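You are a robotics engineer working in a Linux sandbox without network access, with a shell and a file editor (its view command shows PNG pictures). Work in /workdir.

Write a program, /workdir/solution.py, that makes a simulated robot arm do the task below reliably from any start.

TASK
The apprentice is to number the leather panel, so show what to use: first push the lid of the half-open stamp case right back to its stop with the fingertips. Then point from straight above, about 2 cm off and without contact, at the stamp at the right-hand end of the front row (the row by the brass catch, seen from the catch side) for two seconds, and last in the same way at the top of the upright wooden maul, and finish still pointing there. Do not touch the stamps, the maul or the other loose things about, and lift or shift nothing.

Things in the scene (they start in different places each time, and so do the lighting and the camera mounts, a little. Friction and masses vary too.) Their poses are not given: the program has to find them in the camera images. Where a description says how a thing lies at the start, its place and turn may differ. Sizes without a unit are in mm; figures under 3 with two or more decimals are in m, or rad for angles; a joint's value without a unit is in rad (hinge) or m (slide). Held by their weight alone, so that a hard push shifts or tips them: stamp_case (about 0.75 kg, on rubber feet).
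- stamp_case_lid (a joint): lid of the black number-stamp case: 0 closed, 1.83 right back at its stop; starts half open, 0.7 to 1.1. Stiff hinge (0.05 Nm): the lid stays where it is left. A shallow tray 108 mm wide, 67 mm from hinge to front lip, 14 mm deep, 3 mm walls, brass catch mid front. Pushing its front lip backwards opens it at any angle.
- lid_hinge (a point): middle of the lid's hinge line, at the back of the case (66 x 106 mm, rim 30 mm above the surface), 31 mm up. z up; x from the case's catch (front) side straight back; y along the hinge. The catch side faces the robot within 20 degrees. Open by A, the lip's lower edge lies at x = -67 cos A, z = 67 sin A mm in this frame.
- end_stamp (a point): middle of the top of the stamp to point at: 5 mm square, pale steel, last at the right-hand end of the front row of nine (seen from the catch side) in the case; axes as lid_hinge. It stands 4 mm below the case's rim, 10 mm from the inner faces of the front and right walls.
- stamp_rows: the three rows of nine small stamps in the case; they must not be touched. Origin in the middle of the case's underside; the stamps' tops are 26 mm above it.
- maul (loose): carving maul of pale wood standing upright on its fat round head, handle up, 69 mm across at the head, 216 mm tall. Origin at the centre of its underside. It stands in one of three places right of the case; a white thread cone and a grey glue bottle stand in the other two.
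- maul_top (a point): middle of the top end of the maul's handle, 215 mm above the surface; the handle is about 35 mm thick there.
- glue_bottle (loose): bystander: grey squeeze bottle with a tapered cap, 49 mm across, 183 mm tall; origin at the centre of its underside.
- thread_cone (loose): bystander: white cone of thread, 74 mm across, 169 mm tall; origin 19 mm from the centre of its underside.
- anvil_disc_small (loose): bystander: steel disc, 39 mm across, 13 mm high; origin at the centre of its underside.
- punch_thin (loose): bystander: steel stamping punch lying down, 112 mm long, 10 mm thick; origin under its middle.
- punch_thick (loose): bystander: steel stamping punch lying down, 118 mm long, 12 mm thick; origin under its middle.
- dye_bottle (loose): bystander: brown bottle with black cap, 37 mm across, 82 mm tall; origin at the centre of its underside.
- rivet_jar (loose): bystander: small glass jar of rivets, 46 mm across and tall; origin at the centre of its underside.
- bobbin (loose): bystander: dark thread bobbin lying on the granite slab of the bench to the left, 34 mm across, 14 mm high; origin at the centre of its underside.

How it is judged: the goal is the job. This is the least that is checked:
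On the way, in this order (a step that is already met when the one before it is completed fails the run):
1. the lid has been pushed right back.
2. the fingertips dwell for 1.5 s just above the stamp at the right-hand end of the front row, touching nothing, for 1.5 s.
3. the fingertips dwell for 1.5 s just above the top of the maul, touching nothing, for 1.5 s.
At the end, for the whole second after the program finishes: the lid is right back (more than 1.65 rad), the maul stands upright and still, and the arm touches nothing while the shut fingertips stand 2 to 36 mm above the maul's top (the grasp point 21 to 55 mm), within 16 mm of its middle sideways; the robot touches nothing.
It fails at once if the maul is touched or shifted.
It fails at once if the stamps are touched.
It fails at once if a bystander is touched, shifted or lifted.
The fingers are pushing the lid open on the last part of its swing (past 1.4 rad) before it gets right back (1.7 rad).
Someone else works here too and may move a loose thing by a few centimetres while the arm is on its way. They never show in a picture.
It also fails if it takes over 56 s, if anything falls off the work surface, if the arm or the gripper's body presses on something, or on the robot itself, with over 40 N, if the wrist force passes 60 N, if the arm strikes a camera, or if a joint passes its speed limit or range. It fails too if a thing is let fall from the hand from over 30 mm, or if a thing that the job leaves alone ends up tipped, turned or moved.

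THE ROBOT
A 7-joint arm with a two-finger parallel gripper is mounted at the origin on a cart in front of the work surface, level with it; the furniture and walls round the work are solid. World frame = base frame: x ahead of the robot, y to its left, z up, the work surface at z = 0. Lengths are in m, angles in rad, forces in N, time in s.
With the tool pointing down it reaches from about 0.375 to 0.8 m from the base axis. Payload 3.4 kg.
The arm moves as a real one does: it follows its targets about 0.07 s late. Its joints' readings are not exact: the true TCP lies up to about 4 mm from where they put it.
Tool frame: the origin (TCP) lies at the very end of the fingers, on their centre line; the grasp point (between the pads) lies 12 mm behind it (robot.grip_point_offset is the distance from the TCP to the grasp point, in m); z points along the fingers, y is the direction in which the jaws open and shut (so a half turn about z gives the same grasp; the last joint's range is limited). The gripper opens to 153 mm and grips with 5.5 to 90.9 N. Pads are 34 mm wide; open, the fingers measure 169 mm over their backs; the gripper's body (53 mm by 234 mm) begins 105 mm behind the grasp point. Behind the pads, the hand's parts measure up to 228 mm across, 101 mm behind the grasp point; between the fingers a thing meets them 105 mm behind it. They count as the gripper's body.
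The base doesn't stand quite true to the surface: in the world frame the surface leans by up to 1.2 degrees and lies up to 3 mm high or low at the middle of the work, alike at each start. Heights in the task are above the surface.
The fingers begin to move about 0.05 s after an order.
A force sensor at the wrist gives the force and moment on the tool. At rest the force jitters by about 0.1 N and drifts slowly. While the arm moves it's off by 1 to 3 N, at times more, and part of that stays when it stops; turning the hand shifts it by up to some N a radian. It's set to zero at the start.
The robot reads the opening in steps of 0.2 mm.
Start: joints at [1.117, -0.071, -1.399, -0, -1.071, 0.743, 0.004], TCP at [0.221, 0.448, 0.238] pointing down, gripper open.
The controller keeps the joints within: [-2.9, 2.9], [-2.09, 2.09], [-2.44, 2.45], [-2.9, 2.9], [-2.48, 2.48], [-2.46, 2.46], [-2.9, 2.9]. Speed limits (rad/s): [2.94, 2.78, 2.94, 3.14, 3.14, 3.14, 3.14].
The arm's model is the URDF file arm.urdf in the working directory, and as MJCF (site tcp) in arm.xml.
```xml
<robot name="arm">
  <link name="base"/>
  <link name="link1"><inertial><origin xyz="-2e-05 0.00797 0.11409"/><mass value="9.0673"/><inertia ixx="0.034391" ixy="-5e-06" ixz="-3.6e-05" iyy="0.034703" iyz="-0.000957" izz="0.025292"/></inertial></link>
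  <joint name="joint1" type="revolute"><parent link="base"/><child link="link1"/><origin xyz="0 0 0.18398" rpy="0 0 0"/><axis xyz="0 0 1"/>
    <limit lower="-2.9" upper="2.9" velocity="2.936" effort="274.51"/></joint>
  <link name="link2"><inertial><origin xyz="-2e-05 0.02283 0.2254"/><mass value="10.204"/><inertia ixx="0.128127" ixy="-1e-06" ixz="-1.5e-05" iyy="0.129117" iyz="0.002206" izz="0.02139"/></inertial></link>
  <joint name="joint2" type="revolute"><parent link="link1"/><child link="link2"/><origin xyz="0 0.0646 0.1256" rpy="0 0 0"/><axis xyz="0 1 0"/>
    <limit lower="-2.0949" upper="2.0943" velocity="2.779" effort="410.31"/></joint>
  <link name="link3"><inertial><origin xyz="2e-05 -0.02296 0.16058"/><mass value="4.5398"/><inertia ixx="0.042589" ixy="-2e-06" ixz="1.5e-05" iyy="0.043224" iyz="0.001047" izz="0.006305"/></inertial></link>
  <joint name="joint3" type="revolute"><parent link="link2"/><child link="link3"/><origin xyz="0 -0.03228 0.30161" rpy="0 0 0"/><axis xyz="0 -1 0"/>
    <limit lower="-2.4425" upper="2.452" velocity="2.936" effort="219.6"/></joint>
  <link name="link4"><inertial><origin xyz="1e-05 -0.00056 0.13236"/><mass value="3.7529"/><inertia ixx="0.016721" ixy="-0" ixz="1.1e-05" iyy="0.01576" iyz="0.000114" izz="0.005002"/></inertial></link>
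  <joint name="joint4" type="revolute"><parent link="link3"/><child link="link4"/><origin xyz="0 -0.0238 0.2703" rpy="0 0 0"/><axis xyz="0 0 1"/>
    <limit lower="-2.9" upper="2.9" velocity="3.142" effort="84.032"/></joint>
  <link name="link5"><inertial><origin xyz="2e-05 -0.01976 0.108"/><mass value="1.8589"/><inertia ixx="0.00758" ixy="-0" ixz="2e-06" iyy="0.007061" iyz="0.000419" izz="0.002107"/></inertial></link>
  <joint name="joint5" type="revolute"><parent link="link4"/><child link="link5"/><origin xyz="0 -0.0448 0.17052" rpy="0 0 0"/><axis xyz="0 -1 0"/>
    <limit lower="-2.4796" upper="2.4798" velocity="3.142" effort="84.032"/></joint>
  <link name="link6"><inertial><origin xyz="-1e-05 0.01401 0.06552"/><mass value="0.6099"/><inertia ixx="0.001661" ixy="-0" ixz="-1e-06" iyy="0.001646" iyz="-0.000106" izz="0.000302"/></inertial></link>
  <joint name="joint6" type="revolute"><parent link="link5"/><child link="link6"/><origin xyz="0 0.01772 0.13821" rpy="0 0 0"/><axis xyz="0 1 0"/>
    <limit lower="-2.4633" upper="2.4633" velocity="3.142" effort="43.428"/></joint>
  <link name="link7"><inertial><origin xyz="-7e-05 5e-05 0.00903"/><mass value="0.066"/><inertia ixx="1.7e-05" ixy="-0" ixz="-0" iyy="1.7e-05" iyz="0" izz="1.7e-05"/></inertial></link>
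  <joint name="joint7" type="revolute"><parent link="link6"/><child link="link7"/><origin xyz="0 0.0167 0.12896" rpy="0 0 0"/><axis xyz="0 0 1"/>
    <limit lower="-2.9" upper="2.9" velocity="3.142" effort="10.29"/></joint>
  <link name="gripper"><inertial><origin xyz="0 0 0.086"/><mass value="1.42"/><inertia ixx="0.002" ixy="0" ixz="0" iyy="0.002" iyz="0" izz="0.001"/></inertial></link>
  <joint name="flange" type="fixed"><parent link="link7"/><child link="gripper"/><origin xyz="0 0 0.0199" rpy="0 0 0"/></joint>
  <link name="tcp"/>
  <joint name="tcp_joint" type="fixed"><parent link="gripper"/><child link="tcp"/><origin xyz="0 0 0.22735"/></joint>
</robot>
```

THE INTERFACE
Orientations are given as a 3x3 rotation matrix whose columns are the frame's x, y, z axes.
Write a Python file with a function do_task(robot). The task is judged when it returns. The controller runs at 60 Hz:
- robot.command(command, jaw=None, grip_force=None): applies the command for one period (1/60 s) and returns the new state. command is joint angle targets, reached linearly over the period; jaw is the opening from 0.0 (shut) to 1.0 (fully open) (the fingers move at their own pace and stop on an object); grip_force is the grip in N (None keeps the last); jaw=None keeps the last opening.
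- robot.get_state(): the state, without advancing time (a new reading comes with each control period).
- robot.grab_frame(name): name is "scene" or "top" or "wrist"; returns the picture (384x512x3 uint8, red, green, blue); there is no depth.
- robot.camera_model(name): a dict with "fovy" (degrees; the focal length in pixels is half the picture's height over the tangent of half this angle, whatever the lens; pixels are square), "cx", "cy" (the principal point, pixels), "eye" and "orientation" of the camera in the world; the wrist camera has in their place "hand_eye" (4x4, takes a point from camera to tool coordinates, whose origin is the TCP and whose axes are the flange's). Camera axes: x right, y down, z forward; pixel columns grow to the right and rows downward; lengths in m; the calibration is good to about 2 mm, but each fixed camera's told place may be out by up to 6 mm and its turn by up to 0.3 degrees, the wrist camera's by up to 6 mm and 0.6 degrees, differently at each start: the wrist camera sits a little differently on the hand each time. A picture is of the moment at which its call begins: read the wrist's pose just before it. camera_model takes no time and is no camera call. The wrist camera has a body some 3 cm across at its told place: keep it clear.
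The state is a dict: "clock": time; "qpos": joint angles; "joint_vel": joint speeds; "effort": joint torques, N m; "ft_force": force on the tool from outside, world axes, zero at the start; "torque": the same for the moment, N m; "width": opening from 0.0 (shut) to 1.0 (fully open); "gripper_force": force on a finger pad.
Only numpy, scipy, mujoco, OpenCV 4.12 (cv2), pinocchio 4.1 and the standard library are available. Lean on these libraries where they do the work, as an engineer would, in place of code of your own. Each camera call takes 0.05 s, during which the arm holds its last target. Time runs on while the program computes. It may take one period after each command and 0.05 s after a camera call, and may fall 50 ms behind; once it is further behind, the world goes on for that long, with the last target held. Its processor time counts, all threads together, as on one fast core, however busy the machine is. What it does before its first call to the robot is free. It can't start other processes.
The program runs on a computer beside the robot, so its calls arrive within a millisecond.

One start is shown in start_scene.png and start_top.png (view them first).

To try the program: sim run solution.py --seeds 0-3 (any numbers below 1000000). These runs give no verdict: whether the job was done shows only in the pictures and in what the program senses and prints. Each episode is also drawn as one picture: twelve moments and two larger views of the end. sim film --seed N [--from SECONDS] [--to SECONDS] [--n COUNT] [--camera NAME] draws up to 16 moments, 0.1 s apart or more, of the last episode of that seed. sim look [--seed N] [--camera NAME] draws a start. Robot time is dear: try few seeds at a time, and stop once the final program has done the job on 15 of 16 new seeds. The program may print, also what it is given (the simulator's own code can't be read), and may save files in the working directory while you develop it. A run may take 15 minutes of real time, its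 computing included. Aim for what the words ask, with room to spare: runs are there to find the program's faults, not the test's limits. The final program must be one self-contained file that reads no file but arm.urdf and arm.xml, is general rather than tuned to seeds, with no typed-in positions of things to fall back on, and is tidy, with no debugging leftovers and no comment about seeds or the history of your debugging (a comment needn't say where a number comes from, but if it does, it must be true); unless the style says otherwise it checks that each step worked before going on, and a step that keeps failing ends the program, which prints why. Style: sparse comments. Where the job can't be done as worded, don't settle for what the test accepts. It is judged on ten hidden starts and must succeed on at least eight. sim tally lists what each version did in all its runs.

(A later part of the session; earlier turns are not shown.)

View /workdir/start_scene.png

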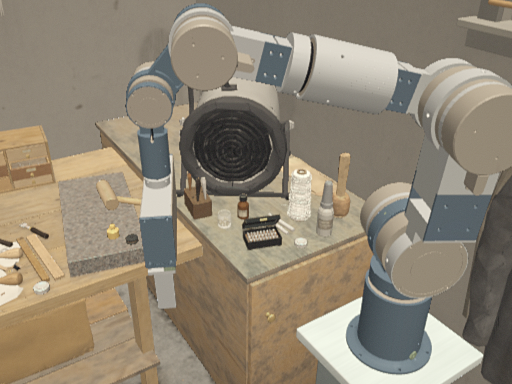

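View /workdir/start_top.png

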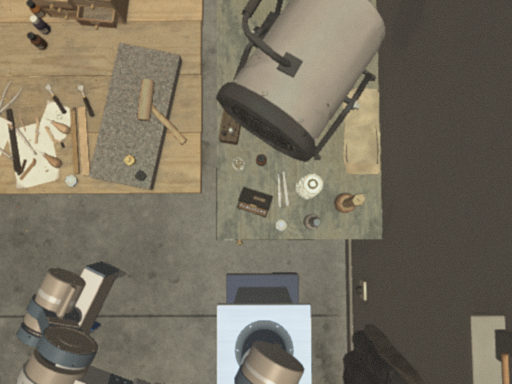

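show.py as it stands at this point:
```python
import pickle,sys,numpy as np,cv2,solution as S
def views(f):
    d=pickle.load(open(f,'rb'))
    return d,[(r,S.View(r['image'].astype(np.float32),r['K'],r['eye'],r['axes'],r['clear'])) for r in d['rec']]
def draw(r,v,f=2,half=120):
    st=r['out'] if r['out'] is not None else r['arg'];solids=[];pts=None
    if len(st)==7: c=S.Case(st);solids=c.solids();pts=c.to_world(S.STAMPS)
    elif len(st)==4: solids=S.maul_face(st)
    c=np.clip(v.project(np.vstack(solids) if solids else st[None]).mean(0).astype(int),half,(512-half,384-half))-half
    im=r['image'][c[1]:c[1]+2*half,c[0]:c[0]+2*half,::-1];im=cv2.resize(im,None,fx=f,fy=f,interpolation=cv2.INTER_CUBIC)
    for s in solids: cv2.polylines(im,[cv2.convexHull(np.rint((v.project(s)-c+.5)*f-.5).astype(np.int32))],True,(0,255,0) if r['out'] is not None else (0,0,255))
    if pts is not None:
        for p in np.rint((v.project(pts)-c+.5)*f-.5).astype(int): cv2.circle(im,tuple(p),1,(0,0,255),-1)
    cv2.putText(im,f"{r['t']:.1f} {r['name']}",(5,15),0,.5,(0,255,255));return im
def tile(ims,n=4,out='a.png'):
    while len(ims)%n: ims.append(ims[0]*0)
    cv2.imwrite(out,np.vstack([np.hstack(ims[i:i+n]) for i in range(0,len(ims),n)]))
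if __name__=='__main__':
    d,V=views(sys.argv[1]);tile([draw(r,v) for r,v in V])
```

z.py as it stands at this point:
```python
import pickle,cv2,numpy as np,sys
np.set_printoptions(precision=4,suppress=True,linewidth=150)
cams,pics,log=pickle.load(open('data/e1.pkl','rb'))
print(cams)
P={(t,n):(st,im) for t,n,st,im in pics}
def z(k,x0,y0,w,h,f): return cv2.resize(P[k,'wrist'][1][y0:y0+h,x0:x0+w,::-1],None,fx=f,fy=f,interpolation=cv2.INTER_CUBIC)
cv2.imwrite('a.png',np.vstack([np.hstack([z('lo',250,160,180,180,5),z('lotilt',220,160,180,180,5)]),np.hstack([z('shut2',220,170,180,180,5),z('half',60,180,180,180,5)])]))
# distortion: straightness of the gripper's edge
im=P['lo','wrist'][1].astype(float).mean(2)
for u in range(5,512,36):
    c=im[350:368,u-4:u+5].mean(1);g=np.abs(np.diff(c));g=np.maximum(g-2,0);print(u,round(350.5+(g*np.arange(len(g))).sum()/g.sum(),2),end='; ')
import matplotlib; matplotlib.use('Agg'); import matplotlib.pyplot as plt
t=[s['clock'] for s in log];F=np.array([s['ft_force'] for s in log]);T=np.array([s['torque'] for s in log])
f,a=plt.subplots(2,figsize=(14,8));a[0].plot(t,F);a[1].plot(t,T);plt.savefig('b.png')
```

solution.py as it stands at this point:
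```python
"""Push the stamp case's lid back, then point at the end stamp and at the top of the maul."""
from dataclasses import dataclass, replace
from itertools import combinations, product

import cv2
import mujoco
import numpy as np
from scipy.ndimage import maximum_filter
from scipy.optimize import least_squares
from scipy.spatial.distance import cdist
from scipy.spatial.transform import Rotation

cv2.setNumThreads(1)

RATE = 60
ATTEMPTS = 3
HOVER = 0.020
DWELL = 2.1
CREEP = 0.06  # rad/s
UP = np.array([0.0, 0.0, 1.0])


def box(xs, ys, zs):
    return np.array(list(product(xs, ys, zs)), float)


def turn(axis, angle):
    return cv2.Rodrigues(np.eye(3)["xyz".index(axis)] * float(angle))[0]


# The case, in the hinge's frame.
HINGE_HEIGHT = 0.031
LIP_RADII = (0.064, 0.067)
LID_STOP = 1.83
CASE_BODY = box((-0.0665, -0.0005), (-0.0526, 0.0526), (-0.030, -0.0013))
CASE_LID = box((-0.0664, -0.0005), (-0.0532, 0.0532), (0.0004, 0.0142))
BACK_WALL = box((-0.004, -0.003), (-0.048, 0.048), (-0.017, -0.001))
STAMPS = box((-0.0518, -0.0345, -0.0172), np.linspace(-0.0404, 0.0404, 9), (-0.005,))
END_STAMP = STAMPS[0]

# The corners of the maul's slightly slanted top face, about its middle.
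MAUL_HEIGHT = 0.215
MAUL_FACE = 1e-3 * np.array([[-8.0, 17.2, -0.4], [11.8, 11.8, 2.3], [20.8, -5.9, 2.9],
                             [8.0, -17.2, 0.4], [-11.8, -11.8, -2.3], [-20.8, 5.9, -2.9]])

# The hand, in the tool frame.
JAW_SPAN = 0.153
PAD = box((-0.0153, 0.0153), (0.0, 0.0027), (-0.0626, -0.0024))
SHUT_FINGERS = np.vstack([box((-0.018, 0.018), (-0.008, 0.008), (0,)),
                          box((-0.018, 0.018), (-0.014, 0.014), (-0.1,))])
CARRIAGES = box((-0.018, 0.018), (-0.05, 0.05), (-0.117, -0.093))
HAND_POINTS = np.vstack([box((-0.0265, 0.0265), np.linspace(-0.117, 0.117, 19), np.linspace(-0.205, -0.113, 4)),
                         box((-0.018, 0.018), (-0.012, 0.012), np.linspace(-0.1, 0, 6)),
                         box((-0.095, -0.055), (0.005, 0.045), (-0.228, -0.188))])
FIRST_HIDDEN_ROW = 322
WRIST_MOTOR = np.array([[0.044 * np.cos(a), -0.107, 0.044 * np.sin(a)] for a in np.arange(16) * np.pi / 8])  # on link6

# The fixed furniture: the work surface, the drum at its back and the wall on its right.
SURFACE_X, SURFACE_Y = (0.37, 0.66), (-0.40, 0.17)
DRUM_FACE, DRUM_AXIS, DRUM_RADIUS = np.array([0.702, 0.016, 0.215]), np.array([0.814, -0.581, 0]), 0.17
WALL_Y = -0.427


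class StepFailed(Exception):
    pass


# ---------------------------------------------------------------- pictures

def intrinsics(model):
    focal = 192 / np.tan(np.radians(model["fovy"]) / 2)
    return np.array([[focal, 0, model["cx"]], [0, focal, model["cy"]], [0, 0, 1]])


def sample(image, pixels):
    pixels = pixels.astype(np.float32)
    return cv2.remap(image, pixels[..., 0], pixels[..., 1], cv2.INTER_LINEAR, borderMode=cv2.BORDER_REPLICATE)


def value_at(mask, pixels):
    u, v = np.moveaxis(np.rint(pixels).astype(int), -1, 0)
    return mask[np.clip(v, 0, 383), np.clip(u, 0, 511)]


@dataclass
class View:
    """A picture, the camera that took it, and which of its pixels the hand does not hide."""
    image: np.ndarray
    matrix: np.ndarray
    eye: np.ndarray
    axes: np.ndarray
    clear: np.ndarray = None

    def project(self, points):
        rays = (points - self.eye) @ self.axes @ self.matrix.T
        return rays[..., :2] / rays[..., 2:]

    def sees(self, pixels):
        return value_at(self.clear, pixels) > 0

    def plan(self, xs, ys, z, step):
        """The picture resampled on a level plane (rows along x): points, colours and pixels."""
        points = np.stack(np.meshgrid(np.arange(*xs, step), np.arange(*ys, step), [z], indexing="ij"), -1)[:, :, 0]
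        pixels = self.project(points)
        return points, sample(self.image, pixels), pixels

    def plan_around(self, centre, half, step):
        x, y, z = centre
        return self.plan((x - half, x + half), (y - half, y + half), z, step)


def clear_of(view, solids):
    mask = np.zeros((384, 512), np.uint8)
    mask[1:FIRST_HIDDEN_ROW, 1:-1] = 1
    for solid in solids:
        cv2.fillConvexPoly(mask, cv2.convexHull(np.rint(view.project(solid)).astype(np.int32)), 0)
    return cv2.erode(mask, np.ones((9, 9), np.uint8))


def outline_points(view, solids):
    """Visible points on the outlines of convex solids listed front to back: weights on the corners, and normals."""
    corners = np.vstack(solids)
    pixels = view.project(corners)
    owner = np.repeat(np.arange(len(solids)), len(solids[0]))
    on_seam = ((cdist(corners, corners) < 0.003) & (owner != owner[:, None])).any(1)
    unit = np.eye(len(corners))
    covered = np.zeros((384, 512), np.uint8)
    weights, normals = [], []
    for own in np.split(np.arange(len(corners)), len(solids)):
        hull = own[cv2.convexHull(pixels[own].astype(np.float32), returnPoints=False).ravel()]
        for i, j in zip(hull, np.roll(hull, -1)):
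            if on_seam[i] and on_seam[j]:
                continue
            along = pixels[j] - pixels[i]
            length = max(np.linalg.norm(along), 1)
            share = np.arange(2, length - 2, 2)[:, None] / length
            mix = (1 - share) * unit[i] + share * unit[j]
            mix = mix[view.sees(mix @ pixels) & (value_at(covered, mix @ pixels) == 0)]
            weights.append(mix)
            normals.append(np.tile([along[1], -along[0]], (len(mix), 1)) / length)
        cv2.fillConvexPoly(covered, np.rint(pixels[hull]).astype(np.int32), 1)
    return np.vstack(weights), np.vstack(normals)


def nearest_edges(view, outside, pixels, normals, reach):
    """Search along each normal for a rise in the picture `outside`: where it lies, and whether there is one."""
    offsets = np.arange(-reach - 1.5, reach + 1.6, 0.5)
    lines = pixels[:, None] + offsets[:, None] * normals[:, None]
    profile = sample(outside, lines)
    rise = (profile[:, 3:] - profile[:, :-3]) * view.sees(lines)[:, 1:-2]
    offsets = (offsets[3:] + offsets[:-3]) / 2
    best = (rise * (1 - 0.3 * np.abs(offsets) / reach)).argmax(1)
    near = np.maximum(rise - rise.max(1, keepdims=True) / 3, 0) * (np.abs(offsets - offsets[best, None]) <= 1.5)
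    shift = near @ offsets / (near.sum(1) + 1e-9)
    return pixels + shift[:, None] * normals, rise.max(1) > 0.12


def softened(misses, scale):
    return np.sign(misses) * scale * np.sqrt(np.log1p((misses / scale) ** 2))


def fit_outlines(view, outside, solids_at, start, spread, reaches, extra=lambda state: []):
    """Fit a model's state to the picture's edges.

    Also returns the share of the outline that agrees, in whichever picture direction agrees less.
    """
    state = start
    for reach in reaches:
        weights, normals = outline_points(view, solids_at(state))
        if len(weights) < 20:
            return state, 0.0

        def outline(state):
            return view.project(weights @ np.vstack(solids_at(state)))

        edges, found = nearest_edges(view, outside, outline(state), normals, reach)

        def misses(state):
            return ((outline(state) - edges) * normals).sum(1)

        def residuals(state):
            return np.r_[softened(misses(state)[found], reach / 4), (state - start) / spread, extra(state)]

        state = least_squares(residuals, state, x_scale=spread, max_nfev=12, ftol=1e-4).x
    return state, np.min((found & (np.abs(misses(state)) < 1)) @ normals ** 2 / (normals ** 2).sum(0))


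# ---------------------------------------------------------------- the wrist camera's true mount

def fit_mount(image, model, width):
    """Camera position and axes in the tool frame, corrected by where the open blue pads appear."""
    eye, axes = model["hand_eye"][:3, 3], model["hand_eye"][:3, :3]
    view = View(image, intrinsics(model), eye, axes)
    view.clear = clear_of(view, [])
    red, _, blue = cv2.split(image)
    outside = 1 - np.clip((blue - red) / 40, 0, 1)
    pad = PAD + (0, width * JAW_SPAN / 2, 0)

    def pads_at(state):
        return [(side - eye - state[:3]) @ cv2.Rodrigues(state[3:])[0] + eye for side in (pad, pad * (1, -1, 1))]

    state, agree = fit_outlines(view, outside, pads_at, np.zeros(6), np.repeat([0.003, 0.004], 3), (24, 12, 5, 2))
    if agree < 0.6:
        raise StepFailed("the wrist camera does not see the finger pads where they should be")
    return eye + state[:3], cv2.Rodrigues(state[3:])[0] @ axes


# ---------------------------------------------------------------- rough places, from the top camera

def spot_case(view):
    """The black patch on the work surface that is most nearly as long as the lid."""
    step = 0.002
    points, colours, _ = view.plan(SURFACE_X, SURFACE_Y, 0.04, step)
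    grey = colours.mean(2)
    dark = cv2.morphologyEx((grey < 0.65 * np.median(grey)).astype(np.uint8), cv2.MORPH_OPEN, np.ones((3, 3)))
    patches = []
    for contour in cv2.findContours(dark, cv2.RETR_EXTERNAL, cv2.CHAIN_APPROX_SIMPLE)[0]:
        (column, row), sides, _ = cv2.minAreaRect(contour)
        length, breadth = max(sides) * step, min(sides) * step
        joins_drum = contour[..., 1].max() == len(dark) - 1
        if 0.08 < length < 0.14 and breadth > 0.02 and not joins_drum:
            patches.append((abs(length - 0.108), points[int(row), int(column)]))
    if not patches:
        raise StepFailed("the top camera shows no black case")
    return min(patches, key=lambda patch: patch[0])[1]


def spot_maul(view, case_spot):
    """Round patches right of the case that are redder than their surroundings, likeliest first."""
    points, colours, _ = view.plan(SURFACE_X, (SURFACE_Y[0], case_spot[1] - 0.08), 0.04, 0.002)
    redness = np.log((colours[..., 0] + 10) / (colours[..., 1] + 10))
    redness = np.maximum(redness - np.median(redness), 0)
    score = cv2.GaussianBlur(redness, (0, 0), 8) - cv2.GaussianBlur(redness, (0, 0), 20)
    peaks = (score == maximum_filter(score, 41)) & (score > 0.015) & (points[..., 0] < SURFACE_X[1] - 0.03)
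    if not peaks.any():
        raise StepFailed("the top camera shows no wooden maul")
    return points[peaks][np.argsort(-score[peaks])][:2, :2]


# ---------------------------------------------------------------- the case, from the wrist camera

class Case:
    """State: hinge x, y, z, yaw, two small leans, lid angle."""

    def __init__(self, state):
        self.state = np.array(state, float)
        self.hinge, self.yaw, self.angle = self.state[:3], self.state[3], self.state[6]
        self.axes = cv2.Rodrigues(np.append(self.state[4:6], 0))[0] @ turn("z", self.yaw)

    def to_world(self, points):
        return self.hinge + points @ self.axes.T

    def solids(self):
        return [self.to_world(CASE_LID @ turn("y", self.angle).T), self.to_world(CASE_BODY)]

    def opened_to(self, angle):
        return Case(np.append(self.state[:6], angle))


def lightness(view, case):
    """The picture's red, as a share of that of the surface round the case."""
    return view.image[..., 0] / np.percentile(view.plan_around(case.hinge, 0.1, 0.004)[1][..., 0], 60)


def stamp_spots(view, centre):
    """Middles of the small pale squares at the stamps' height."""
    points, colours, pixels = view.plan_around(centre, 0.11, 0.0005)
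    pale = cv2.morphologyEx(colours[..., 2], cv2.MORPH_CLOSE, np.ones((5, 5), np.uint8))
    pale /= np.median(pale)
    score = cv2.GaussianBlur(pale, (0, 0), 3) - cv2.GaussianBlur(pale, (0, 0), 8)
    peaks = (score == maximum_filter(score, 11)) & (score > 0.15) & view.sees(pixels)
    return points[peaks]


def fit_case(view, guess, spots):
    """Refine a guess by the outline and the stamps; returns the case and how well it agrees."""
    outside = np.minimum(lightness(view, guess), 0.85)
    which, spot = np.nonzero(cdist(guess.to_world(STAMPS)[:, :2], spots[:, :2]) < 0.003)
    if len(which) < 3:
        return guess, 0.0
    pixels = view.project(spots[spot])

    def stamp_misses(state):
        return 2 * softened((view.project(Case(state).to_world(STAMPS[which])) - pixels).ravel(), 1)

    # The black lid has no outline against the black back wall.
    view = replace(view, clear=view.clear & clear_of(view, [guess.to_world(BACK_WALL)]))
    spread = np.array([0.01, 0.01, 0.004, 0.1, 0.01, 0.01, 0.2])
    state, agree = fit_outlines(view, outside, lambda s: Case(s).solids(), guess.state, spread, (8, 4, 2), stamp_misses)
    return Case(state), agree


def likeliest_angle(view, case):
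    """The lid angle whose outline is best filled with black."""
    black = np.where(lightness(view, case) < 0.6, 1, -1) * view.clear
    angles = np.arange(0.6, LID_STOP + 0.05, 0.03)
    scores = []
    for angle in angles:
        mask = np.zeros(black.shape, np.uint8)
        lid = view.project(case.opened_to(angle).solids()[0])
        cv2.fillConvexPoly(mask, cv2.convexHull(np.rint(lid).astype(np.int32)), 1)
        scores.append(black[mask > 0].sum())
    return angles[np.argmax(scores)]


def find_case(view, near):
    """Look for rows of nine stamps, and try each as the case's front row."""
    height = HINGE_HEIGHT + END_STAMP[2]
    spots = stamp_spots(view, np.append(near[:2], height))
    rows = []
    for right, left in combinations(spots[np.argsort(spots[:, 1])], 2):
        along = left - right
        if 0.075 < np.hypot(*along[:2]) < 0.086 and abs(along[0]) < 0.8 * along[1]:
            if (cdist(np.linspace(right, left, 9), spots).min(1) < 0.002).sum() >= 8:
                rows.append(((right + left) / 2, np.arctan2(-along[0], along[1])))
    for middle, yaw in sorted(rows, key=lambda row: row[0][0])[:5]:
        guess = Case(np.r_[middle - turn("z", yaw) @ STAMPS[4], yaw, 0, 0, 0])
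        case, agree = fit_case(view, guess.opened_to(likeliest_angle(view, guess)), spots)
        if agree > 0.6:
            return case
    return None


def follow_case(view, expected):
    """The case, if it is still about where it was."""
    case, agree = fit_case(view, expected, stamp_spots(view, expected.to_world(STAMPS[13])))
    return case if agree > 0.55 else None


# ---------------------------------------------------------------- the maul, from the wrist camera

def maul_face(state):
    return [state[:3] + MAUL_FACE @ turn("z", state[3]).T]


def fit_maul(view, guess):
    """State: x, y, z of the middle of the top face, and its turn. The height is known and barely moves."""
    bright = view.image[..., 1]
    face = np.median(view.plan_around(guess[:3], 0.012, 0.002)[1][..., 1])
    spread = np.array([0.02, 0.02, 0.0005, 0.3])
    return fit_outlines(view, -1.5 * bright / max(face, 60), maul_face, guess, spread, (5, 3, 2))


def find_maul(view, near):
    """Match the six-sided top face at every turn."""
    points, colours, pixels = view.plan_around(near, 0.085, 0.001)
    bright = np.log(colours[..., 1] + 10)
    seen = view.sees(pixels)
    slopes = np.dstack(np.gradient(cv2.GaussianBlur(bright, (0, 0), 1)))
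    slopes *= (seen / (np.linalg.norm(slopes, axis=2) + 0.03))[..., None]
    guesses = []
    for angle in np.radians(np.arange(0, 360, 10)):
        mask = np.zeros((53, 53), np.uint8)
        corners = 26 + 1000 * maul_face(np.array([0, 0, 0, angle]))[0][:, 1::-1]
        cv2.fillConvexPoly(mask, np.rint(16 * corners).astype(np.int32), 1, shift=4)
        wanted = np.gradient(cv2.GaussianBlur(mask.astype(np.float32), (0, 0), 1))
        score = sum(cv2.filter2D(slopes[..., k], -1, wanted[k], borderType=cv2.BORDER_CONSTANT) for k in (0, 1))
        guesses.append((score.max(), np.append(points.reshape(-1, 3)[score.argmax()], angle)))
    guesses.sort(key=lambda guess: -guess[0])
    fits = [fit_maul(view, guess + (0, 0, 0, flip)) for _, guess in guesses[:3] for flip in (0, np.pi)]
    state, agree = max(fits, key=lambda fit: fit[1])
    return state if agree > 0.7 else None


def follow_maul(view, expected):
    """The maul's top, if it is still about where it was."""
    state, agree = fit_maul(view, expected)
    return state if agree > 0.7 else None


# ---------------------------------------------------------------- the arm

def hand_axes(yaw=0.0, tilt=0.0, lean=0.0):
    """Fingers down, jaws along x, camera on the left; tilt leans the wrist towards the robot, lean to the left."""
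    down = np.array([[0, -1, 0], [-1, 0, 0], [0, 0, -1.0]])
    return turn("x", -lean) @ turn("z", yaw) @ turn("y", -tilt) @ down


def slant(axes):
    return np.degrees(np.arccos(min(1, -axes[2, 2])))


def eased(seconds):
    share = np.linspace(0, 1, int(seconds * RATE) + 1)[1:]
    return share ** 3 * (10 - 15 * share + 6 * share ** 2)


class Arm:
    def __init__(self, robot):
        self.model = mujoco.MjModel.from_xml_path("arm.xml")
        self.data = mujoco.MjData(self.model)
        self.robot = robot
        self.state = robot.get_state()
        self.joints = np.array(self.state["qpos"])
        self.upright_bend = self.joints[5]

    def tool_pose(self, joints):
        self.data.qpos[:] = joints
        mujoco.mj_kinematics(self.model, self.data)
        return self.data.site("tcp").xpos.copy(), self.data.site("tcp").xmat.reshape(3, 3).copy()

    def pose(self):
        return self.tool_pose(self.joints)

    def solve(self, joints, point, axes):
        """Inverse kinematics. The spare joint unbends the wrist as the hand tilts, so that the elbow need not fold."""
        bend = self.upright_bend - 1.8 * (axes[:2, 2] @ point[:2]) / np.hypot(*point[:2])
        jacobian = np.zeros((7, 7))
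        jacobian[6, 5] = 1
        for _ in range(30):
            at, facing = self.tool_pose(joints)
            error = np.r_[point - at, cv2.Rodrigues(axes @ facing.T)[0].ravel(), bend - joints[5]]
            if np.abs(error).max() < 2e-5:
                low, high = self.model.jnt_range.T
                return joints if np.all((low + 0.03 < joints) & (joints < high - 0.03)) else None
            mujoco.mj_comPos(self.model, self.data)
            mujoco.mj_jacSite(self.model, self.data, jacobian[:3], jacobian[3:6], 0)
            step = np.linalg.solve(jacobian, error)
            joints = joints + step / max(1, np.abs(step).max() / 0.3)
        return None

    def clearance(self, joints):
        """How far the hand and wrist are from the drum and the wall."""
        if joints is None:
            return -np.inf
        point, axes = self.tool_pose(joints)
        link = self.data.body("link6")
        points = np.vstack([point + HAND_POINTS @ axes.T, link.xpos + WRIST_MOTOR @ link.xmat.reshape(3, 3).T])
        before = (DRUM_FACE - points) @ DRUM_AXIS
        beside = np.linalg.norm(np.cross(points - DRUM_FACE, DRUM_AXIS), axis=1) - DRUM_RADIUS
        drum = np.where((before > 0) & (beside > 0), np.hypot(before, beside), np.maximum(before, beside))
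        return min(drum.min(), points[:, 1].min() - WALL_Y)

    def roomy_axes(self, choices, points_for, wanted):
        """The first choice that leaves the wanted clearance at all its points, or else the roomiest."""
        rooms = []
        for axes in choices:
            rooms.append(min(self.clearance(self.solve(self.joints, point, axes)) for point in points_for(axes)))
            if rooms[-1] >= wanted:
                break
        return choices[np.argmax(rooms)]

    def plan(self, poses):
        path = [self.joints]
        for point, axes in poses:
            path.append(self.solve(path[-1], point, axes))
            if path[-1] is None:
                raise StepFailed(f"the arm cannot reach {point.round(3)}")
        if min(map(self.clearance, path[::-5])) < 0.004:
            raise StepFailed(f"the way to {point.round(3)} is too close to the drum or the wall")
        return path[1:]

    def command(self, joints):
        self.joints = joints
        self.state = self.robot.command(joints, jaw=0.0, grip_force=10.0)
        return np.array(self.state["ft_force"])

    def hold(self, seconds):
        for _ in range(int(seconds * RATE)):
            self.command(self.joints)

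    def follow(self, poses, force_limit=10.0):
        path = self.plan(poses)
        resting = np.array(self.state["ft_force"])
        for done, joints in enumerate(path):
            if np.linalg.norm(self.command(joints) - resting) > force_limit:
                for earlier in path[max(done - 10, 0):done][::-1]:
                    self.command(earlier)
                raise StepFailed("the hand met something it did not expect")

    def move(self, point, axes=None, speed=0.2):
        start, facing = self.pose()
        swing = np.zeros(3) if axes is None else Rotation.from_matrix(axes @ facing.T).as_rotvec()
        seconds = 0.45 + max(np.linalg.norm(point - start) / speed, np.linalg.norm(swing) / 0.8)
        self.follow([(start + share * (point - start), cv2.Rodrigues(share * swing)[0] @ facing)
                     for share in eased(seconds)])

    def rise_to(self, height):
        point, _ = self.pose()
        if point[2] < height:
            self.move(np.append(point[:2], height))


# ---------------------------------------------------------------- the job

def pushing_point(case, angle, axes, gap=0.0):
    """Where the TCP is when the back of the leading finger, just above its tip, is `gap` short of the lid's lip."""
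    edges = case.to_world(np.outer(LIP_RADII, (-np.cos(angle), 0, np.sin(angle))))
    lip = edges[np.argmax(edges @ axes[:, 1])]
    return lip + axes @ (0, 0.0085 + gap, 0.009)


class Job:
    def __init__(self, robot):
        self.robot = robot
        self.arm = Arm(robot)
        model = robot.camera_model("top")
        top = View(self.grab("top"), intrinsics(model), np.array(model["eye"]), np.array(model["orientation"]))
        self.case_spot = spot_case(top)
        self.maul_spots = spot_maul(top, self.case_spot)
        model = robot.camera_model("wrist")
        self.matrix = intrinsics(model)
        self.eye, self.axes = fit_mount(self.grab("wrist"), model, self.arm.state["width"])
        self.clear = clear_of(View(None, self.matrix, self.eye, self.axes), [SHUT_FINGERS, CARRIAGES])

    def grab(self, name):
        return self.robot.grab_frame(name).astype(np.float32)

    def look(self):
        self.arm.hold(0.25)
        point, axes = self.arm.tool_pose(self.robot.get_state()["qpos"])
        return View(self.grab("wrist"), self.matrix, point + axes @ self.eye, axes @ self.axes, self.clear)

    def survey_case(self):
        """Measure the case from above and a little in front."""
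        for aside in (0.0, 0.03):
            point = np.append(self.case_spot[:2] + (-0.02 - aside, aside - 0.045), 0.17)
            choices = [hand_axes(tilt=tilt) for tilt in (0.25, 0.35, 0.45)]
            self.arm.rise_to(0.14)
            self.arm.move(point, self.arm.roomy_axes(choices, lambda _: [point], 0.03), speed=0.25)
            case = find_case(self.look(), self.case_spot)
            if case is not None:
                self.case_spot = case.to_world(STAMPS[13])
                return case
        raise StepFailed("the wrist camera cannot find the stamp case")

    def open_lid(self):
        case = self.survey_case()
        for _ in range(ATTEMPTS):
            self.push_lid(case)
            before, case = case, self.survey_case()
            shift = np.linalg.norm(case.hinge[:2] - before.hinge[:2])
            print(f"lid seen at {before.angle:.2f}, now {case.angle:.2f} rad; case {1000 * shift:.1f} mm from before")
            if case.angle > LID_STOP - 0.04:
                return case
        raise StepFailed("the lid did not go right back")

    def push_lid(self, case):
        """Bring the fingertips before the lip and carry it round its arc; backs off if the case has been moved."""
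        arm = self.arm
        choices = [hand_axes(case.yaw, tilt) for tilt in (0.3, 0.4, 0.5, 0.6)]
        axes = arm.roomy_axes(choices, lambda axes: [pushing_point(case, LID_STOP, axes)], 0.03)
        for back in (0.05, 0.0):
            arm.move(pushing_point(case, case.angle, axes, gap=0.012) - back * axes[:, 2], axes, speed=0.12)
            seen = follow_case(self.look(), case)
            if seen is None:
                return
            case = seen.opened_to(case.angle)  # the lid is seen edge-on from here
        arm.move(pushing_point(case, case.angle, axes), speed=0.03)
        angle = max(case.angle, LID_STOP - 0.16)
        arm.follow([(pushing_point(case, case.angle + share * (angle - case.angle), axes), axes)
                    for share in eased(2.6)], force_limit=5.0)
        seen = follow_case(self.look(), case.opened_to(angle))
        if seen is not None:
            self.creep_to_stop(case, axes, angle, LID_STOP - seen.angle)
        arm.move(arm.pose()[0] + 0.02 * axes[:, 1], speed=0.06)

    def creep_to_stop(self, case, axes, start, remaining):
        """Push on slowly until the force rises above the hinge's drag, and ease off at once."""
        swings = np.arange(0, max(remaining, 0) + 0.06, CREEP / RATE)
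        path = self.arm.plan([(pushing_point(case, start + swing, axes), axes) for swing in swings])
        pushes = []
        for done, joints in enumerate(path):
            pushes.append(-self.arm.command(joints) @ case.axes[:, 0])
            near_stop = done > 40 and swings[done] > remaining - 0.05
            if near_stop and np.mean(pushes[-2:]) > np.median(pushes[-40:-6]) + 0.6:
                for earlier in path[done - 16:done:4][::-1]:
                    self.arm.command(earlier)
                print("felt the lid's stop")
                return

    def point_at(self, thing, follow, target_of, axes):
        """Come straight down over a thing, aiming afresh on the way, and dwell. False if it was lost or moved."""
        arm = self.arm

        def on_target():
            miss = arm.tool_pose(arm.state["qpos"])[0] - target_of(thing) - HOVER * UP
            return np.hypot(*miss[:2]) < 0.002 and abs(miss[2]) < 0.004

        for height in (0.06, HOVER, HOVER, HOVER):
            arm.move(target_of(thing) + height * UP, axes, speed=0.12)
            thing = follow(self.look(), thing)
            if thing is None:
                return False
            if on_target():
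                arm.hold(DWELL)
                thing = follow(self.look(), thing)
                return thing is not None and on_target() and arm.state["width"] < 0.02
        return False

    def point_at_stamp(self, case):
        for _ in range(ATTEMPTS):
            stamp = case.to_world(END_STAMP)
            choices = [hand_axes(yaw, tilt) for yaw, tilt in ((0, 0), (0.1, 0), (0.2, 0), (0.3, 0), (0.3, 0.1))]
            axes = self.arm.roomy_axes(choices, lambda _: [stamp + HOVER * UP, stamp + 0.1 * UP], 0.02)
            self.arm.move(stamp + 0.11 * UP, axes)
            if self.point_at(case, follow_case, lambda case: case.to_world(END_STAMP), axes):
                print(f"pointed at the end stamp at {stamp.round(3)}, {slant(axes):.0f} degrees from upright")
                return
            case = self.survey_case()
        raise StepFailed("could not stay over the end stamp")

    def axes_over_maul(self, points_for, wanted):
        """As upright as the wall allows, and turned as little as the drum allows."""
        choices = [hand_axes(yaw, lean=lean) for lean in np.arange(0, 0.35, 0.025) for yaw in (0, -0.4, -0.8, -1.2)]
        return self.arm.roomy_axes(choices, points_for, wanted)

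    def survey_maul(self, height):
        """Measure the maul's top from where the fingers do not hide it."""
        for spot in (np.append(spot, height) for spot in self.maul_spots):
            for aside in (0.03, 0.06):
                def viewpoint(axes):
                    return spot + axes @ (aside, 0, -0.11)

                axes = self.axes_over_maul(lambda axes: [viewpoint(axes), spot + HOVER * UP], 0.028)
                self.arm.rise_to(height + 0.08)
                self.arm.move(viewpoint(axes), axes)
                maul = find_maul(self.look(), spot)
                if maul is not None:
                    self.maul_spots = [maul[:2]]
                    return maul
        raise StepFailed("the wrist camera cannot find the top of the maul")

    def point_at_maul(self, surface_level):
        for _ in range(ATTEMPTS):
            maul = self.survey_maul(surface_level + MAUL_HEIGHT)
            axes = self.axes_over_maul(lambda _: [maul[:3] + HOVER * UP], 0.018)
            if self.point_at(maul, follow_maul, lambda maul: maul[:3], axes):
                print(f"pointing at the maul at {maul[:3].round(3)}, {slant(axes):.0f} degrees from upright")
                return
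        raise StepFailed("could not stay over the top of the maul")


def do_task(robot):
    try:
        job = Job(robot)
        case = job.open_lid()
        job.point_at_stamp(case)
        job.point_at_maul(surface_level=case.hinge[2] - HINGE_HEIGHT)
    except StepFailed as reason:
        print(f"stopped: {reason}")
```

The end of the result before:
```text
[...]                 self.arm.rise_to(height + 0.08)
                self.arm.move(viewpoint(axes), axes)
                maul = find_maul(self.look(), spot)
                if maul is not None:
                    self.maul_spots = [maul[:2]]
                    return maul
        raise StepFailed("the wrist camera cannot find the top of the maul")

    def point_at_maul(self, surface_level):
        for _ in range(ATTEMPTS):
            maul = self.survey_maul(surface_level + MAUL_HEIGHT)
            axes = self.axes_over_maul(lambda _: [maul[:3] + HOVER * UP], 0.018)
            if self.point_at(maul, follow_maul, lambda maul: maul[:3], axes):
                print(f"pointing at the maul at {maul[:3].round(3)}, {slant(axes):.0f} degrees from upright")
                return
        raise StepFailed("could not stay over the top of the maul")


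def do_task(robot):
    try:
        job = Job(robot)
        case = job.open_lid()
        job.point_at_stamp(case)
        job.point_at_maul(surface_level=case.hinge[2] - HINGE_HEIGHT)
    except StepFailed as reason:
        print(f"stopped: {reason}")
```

```bash
cd /workdir; sed -i 's/if case.angle > LID_STOP - 0.04:/if case.angle > LID_STOP - 0.01:/; s/^WRIST_MOTOR = .*/WRIST_MOTOR = np.array([[0.044 * np.cos(a), -0.107, 0.044 * np.sin(a)]  # its end, in link6'"'"'s frame\n                        for a in np.arange(16) * np.pi \/ 8])/' solution.py
for s in $(seq 200 229); do for c in top wrist; do f=$(sim look --seed $s --camera $c | sed 's/picture: //'); cp $f data/l_${c}_$s.png; done; done
cat > t5.py <<'E'
from show import *
cams=pickle.load(open('data/e1.pkl','rb'))[0];c=cams['top'];ims=[]
fo=S.fit_outlines;L=[]
def spy(*a,**k):
    r=fo(*a,**k);L.append(round(float(r[1]),2));return r
S.fit_outlines=spy
for s in range(200,230):
    v=S.View(cv2.imread(f'data/l_top_{s}.png')[...,::-1].astype(np.float32),S.intrinsics(c),c['eye'],c['orientation'])
    im=cv2.resize(v.image[110:260,205:405,::-1].astype(np.uint8),None,fx=1.6,fy=1.6)
    try:
        a=S.spot_case(v);m=S.spot_maul(v,a)
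        for p,col in[(a,(0,0,255)),(np.r_[m[0],.04],(255,0,0))]: cv2.circle(im,tuple(((v.project(p)-(205,110))*1.6).astype(int)),4,col,-1)
        S.fit_mount(cv2.imread(f'data/l_wrist_{s}.png')[...,::-1].astype(np.float32),cams['wrist'],.9993)
    except S.StepFailed as e: print(s,e)
    cv2.putText(im,str(s),(5,15),0,.5,(0,255,255));ims.append(im)
print(L);tile(ims,6)
E
python3 t5.py
```

View /workdir/a.png

```text
[0.99, 1.0, 0.99, 1.0, 0.99, 0.97, 0.98, 0.93, 0.99, 1.0, 1.0, 0.93, 0.99, 1.0, 0.99, 1.0, 0.93, 1.0, 1.0, 1.0, 1.0, 0.99, 1.0, 1.0, 0.99, 1.0, 0.99, 0.97, 1.0, 1.0]
```

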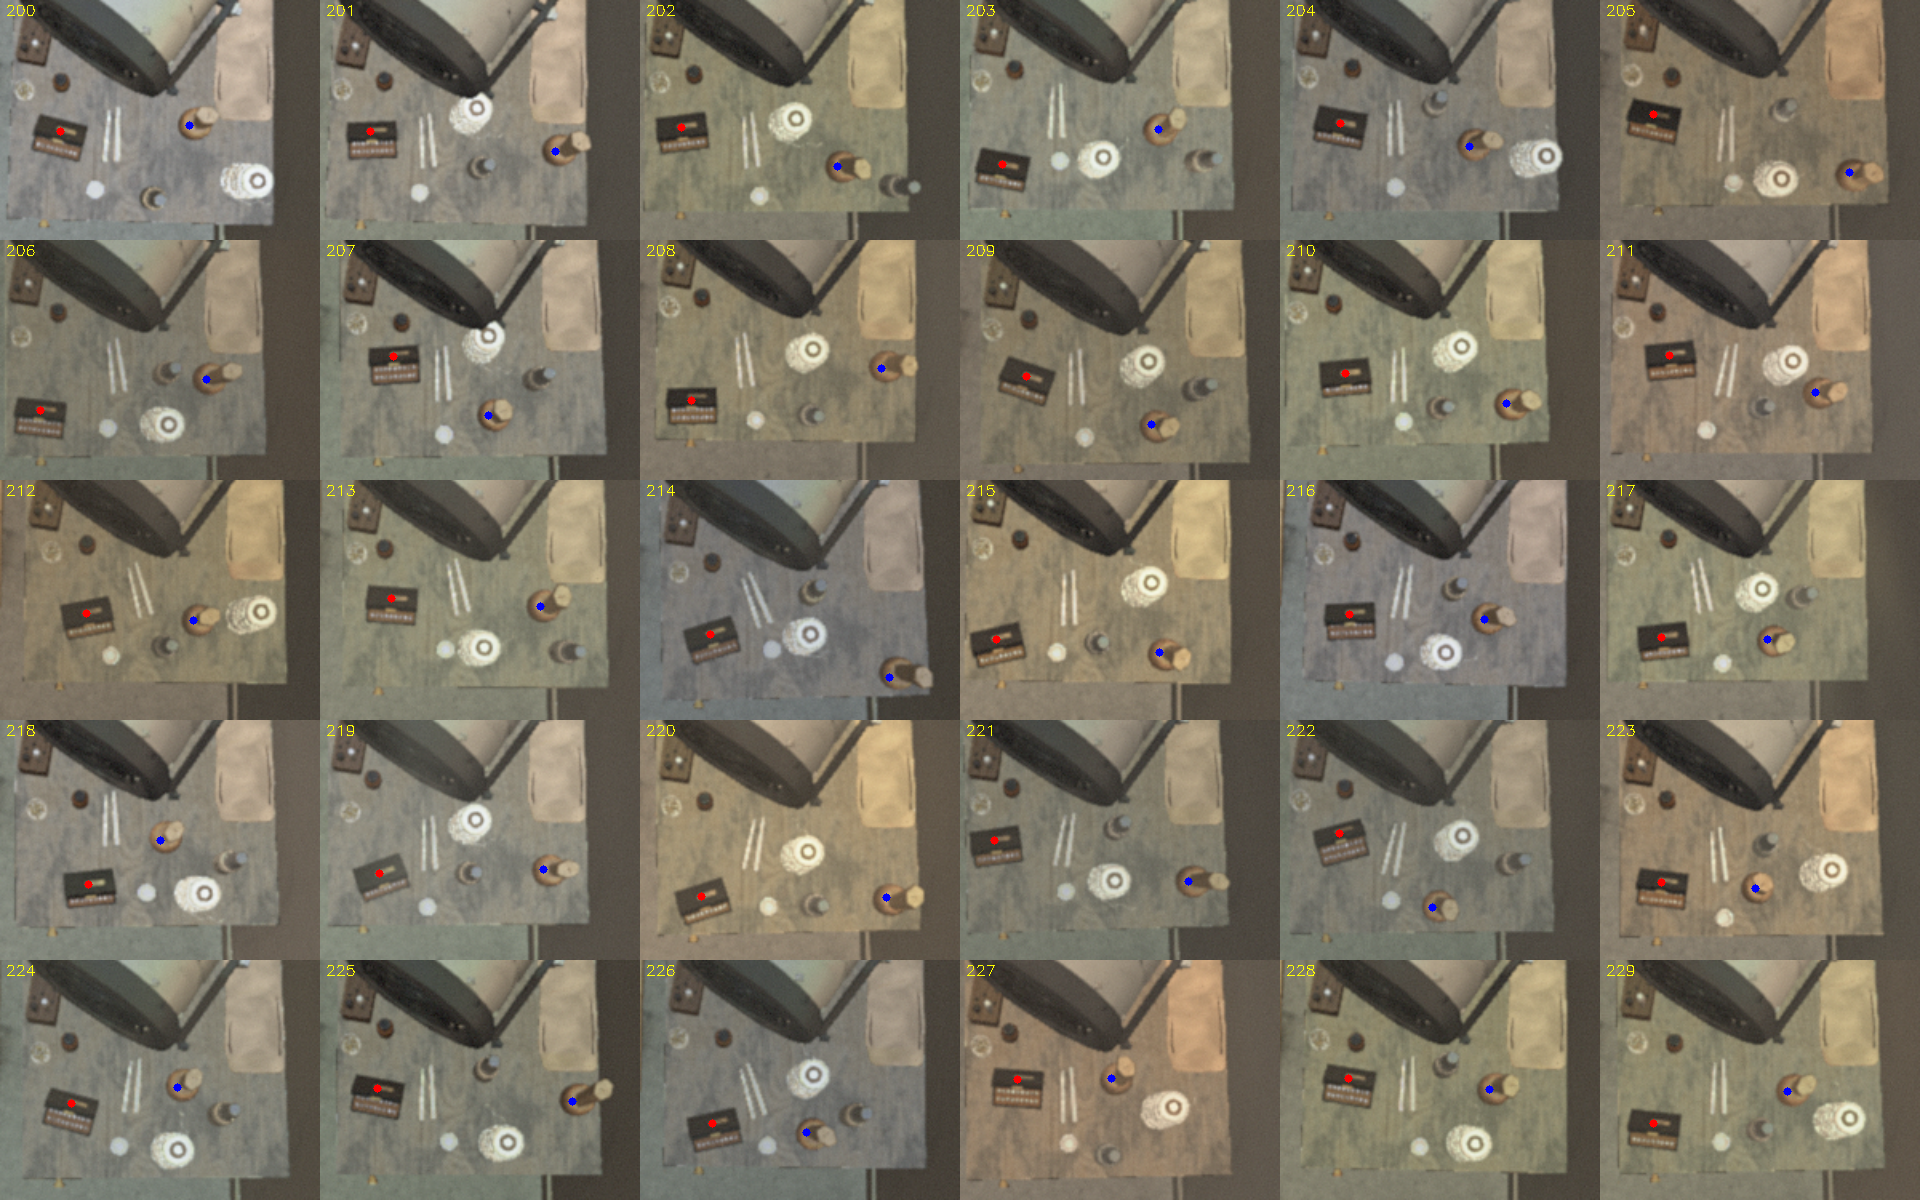

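```bash
cd /workdir; python3 - <<'E'
s=open('solution.py').read()
a=s.index('    dark = cv2.morph');b=s.index('def spot_maul')
s=s[:a]+'''    for level in np.median(grey) * np.array([0.65, 0.75, 0.55, 0.83]):
        dark = cv2.morphologyEx((grey < level).astype(np.uint8), cv2.MORPH_OPEN, np.ones((3, 3)))
        patches = []
        for contour in cv2.findContours(dark, cv2.RETR_EXTERNAL, cv2.CHAIN_APPROX_SIMPLE)[0]:
            (column, row), sides, _ = cv2.minAreaRect(contour)
            length, breadth = max(sides) * step, min(sides) * step
            joins_drum = contour[..., 1].max() == len(dark) - 1
            if 0.08 < length < 0.14 and breadth > 0.02 and not joins_drum:
                patches.append((abs(length - 0.108), points[int(row), int(column)]))
        if patches:
            return min(patches, key=lambda patch: patch[0])[1]
    raise StepFailed("the top camera shows no black case")


'''+s[b:]
open('solution.py','w').write(s)
E
python3 t5.py; python3 mk.py; for s in 214 219 225 227; do sim run dev.py --seeds $s; done
```

```text
[0.99, 1.0, 0.99, 1.0, 0.99, 0.97, 0.98, 0.93, 0.99, 1.0, 1.0, 0.93, 0.99, 1.0, 0.99, 1.0, 0.93, 1.0, 1.0, 1.0, 1.0, 0.99, 1.0, 1.0, 0.99, 1.0, 0.99, 0.97, 1.0, 1.0]
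seed 214: ran (30.34 s, 0.07 s of it while the program computed)
  peaks (forces smoothed over 0.04 s; joint_speed as a share of its limit): {'wrist_N': 2.31, 'joint_speed': 0.39}; upsets: ['stamp_case was moved 24 mm at 1.6 s']
  printed:
      2.9 find_case [0.5394 0.0413 0.0354 0.2685 0.0121 0.0029 0.8945] agree 0.87
      4.1 follow_case [ 0.5399  0.0409  0.0358  0.2723  0.0191 -0.0007  0.8608] agree 0.75
      5.3 follow_case [ 0.5399  0.0408  0.0361  0.2708  0.0179 -0.0007  0.8665] agree 0.71
      9.0 follow_case [0.5391 0.0414 0.0366 0.2672 0.0169 0.0008 1.6701] agree 0.91
    felt the lid's stop
    creep: remaining 0.160 went 0.193 rest 0.95 [1.1 1.1 1.1 1.2 1.3 1.1 1.  1.  1.  1.  0.9 0.7 0.8 0.8 0.8 0.8 0.8 0.8 1.4] [0.8 0.7 0.9 0.9 1.4 1.6 1.8 1.9 2.  2. ]
     14.8 find_case [ 0.5396  0.0413  0.0357  0.2705  0.0157 -0.      1.8613] agree 0.96
    lid seen at 0.89, now 1.86 rad; case 0.2 mm from before
     16.8 follow_case [0.5395 0.041  0.0359 0.2678 0.0066 0.0028 1.854 ] agree 0.97
     17.8 follow_case [0.5396 0.041  0.0361 0.2677 0.0037 0.012  1.8449] agree 0.97
     20.2 follow_case [0.5396 0.0409 0.036  0.2667 0.0002 0.0216 1.8354] agree 0.96
    pointed at the end stamp at [ 0.501 -0.011  0.03 ], 0 degrees from upright
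     24.4 find_maul [ 0.417  -0.3359  0.2197  7.282 ] agree 0.50
     25.6 follow_maul [ 0.417  -0.3358  0.2197  7.2844] agree 1.00
     26.6 follow_maul [ 0.4169 -0.3357  0.2196  7.2823] agree 1.00
     29.0 follow_maul [ 0.4169 -0.3357  0.2196  7.288 ] agree 1.00
    pointing at the maul at [ 0.417 -0.336  0.22 ], 9 degrees from upright
    peak after creep 1.97
    min clearance 0.021
    data/r_66036.pkl
seed 214 drawn, picture: /workdir/pics/film_14_214.png
1 run
seed 219: ran (30.62 s, 0.13 s of it while the program computed)
  peaks (forces smoothed over 0.04 s; joint_speed as a share of its limit): {'wrist_N': 2.54, 'joint_speed': 0.4}; upsets: ['stamp_case was moved 19 mm at 1.5 s']
  printed:
      2.9 find_case [ 0.5056  0.0726  0.0357  0.3266  0.0135 -0.0044  0.8106] agree 0.88
      4.2 follow_case [0.5061 0.0721 0.0356 0.3308 0.0177 0.0037 0.8003] agree 0.91
      5.4 follow_case [0.5061 0.0719 0.0362 0.3312 0.022  0.0013 0.7835] agree 0.93
      9.1 follow_case [0.5051 0.0725 0.037  0.3263 0.0185 0.0026 1.6692] agree 0.92
    felt the lid's stop
    creep: remaining 0.161 went 0.196 rest 0.93 [0.9 0.9 0.9 0.9 1.1 0.9 0.9 0.8 0.8 0.8 0.7 0.8 0.9 0.9 0.9 1.  1.  0.8 1.4] [0.6 0.7 0.6 1.4 1.4 1.7 1.8 1.8 1.8 2. ]
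     15.0 find_case [0.5055 0.0726 0.0358 0.3274 0.0176 0.0031 1.8604] agree 0.96
    lid seen at 0.81, now 1.86 rad; case 0.1 mm from before
     16.9 follow_case [0.5055 0.0722 0.0367 0.3272 0.009  0.0055 1.8504] agree 0.97
     18.0 follow_case [0.5057 0.0721 0.0368 0.3266 0.0056 0.0164 1.8399] agree 0.97
     20.4 follow_case [0.5058 0.0721 0.0367 0.3259 0.0039 0.018  1.8385] agree 0.96
    pointed at the end stamp at [0.469 0.018 0.03 ], 0 degrees from upright
     24.6 find_maul [ 0.489  -0.3092  0.2197  5.4048] agree 0.86
     25.8 follow_maul [ 0.489  -0.3091  0.2197  5.4041] agree 1.00
     26.8 follow_maul [ 0.4891 -0.309   0.2197  5.4015] agree 0.97
     29.2 follow_maul [ 0.4891 -0.309   0.2196  5.4025] agree 1.00
    pointing at the maul at [ 0.489 -0.309  0.22 ], 6 degrees from upright
    peak after creep 1.84
    min clearance 0.026
    data/r_07218.pkl
seed 219 drawn, picture: /workdir/pics/film_15_219.png
1 run
seed 225: ran (30.96 s, 0.23 s of it while the program computed)
  peaks (forces smoothed over 0.04 s; joint_speed as a share of its limit): {'wrist_N': 2.2, 'joint_speed': 0.37}; upsets: ['stamp_case was moved 20 mm at 1.5 s']
  printed:
      3.0 find_case [ 0.5605  0.0488  0.0351 -0.2     0.0136  0.0014  0.9738] agree 0.86
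      4.3 follow_case [ 0.5599  0.048   0.0347 -0.2008  0.0169 -0.0033  0.897 ] agree 0.94
      5.5 follow_case [ 0.5602  0.0476  0.0351 -0.1999  0.0164 -0.0026  0.9746] agree 0.91
      9.2 follow_case [ 0.5599  0.0482  0.0355 -0.2012  0.0183 -0.0006  1.6689] agree 0.91
    felt the lid's stop
    creep: remaining 0.161 went 0.199 rest 0.67 [0.7 0.6 0.6 0.5 0.4 0.4 0.5 0.5 0.6 0.7 0.6 0.6 0.4 0.5 0.6 0.7 0.7 0.6 1.1] [0.6 0.6 0.6 0.8 1.3 1.3 1.4 1.6 1.5 1.7]
     15.1 find_case [ 0.5607  0.0485  0.0356 -0.2033  0.007  -0.0032  1.8646] agree 0.95
    lid seen at 0.97, now 1.86 rad; case 0.3 mm from before
     17.0 follow_case [ 0.5605  0.0475  0.0357 -0.2028  0.0062  0.0005  1.8615] agree 0.95
     18.1 follow_case [ 0.5607  0.0473  0.0358 -0.202   0.0065  0.0022  1.8852] agree 0.90
     20.4 follow_case [ 0.5607  0.0472  0.0359 -0.2021  0.0057  0.0013  1.8894] agree 0.90
    pointed at the end stamp at [0.502 0.019 0.03 ], 0 degrees from upright
     24.9 find_maul [ 0.5388 -0.3554  0.2195  3.0868] agree 0.65
     26.1 follow_maul [ 0.5389 -0.3557  0.2193  3.0689] agree 0.95
     27.2 follow_maul [ 0.5389 -0.3558  0.2192  3.0692] agree 0.94
     29.6 follow_maul [ 0.5388 -0.3558  0.2192  3.0703] agree 0.97
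    pointing at the maul at [ 0.539 -0.355  0.219], 13 degrees from upright
    peak after creep 1.90
    min clearance 0.026
    data/r_09064.pkl
seed 225 drawn, picture: /workdir/pics/film_16_225.png
1 run
seed 227: ran (30.43 s, 0.18 s of it while the program computed)
  peaks (forces smoothed over 0.04 s; joint_speed as a share of its limit): {'wrist_N': 2.08, 'joint_speed': 0.37}; upsets: ['stamp_case was moved 24 mm at 2.0 s']
  printed:
      3.1 find_case [ 0.5694  0.052   0.036  -0.1007  0.0128 -0.0001  1.0498] agree 0.88
      4.5 follow_case [ 0.5687  0.0514  0.0354 -0.101   0.0124 -0.0017  1.0527] agree 0.93
      5.7 follow_case [ 0.5688  0.051   0.036  -0.1008  0.0148 -0.0029  1.0519] agree 0.91
      9.5 follow_case [ 0.5686  0.0514  0.0356 -0.1016  0.017   0.0018  1.666 ] agree 0.92
    felt the lid's stop
    creep: remaining 0.164 went 0.201 rest 0.99 [1.  1.  1.  0.9 1.  1.1 1.1 1.1 1.1 1.1 1.1 1.1 1.  1.1 1.2 1.1 1.  1.  0.9 1.6] [0.8 1.1 1.  1.2 1.5 1.7 2.  2.  1.9 2.4]
     15.4 find_case [ 0.5693  0.0516  0.0357 -0.1033  0.008  -0.0032  1.8634] agree 0.96
    lid seen at 1.05, now 1.86 rad; case 0.4 mm from before
     17.3 follow_case [ 0.5691  0.0508  0.0362 -0.1016  0.0089 -0.0003  1.8597] agree 0.96
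     18.4 follow_case [ 0.5693  0.0506  0.0362 -0.1029  0.0043  0.0009  1.8746] agree 0.91
     20.8 follow_case [ 0.5694  0.0506  0.036  -0.1029  0.0043  0.0033  1.871 ] agree 0.91
    pointed at the end stamp at [0.514 0.017 0.03 ], 0 degrees from upright
     24.3 find_maul [ 0.5878 -0.1598  0.2196  4.0901] agree 1.00
     25.6 follow_maul [ 0.588  -0.1596  0.2196  4.0884] agree 1.00
     26.7 follow_maul [ 0.5882 -0.1597  0.2196  4.093 ] agree 1.00
     29.1 follow_maul [ 0.5882 -0.1597  0.2195  4.0915] agree 1.00
    pointing at the maul at [ 0.588 -0.16   0.22 ], 0 degrees from upright
    peak after creep 1.93
    min clearance 0.020
    data/r_75359.pkl
seed 227 drawn, picture: /workdir/pics/film_17_227.png
1 run
```

```bash
cd /workdir; sim run solution.py --seeds 1000-1007
```

```text
seed 1000: ran (31.13 s, 0.13 s of it while the program computed)
  peaks (forces smoothed over 0.04 s; joint_speed as a share of its limit): {'wrist_N': 2.42, 'joint_speed': 0.42}; upsets: ['stamp_case was moved 30 mm at 1.5 s']
  printed:
    felt the lid's stop
    lid seen at 0.92, now 1.86 rad; case 0.6 mm from before
    pointed at the end stamp at [0.426 0.001 0.031], 0 degrees from upright
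    pointing at the maul at [ 0.476 -0.353  0.22 ], 11 degrees from upright
seed 1001: ran (30.01 s, 0.11 s of it while the program computed)
  peaks (forces smoothed over 0.04 s; joint_speed as a share of its limit): {'wrist_N': 3.11, 'joint_speed': 0.4}; upsets: ['stamp_case was moved 31 mm at 1.6 s']
  printed:
    felt the lid's stop
    lid seen at 0.75, now 1.86 rad; case 0.7 mm from before
    pointed at the end stamp at [0.456 0.055 0.03 ], 0 degrees from upright
    pointing at the maul at [ 0.562 -0.17   0.22 ], 0 degrees from upright
seed 1002: ran (30.47 s, 0.17 s of it while the program computed)
  peaks (forces smoothed over 0.04 s; joint_speed as a share of its limit): {'wrist_N': 2.33, 'joint_speed': 0.38}
  printed:
    felt the lid's stop
    lid seen at 0.84, now 1.86 rad; case 0.4 mm from before
    pointed at the end stamp at [0.512 0.004 0.031], 0 degrees from upright
    pointing at the maul at [ 0.461 -0.21   0.22 ], 0 degrees from upright
seed 1003: ran (30.49 s, 0.09 s of it while the program computed)
  peaks (forces smoothed over 0.04 s; joint_speed as a share of its limit): {'wrist_N': 2.12, 'joint_speed': 0.36}; upsets: ['stamp_case was moved 34 mm at 1.5 s']
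  printed:
    felt the lid's stop
    lid seen at 1.01, now 1.86 rad; case 0.4 mm from before
    pointed at the end stamp at [0.497 0.068 0.03 ], 0 degrees from upright
    pointing at the maul at [ 0.569 -0.205  0.22 ], 0 degrees from upright
seed 1004: ran (31.05 s, 0.13 s of it while the program computed)
  peaks (forces smoothed over 0.04 s; joint_speed as a share of its limit): {'wrist_N': 2.22, 'joint_speed': 0.36}; upsets: ['stamp_case was moved 32 mm at 1.6 s']
  printed:
    felt the lid's stop
    lid seen at 0.95, now 1.87 rad; case 0.4 mm from before
    pointed at the end stamp at [0.497 0.048 0.03 ], 0 degrees from upright
    pointing at the maul at [ 0.534 -0.309  0.22 ], 6 degrees from upright
seed 1005: ran (32.53 s, 0.18 s of it while the program computed)
  peaks (forces smoothed over 0.04 s; joint_speed as a share of its limit): {'wrist_N': 1.8, 'joint_speed': 0.38}
  printed:
    felt the lid's stop
    lid seen at 1.05, now 1.87 rad; case 0.4 mm from before
    pointed at the end stamp at [ 0.545 -0.023  0.03 ], 6 degrees from upright
    pointing at the maul at [ 0.509 -0.263  0.22 ], 0 degrees from upright
seed 1006: ran (30.17 s, 0.16 s of it while the program computed)
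  peaks (forces smoothed over 0.04 s; joint_speed as a share of its limit): {'wrist_N': 2.03, 'joint_speed': 0.37}; upsets: ['stamp_case was moved 27 mm at 1.7 s']
  printed:
    felt the lid's stop
    lid seen at 1.03, now 1.86 rad; case 0.1 mm from before
    pointed at the end stamp at [0.523 0.018 0.03 ], 0 degrees from upright
    pointing at the maul at [ 0.488 -0.175  0.22 ], 0 degrees from upright
seed 1007: ran (30.42 s, 0.1 s of it while the program computed)
  peaks (forces smoothed over 0.04 s; joint_speed as a share of its limit): {'wrist_N': 2.21, 'joint_speed': 0.4}; upsets: ['stamp_case was moved 19 mm at 1.5 s']
  printed:
    felt the lid's stop
    lid seen at 0.94, now 1.86 rad; case 0.5 mm from before
    pointed at the end stamp at [0.461 0.019 0.031], 0 degrees from upright
    pointing at the maul at [ 0.557 -0.194  0.22 ], 0 degrees from upright
seed 1000 drawn, picture: /workdir/pics/film_25_1000.png
seed 1001 drawn, picture: /workdir/pics/film_25_1001.png
seed 1002 drawn, picture: /workdir/pics/film_25_1002.png
seed 1003 drawn, picture: /workdir/pics/film_25_1003.png
seed 1004 drawn, picture: /workdir/pics/film_25_1004.png
seed 1005 drawn, picture: /workdir/pics/film_25_1005.png
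seed 1006 drawn, picture: /workdir/pics/film_25_1006.png
seed 1007 drawn, picture: /workdir/pics/film_25_1007.png
8 run
```

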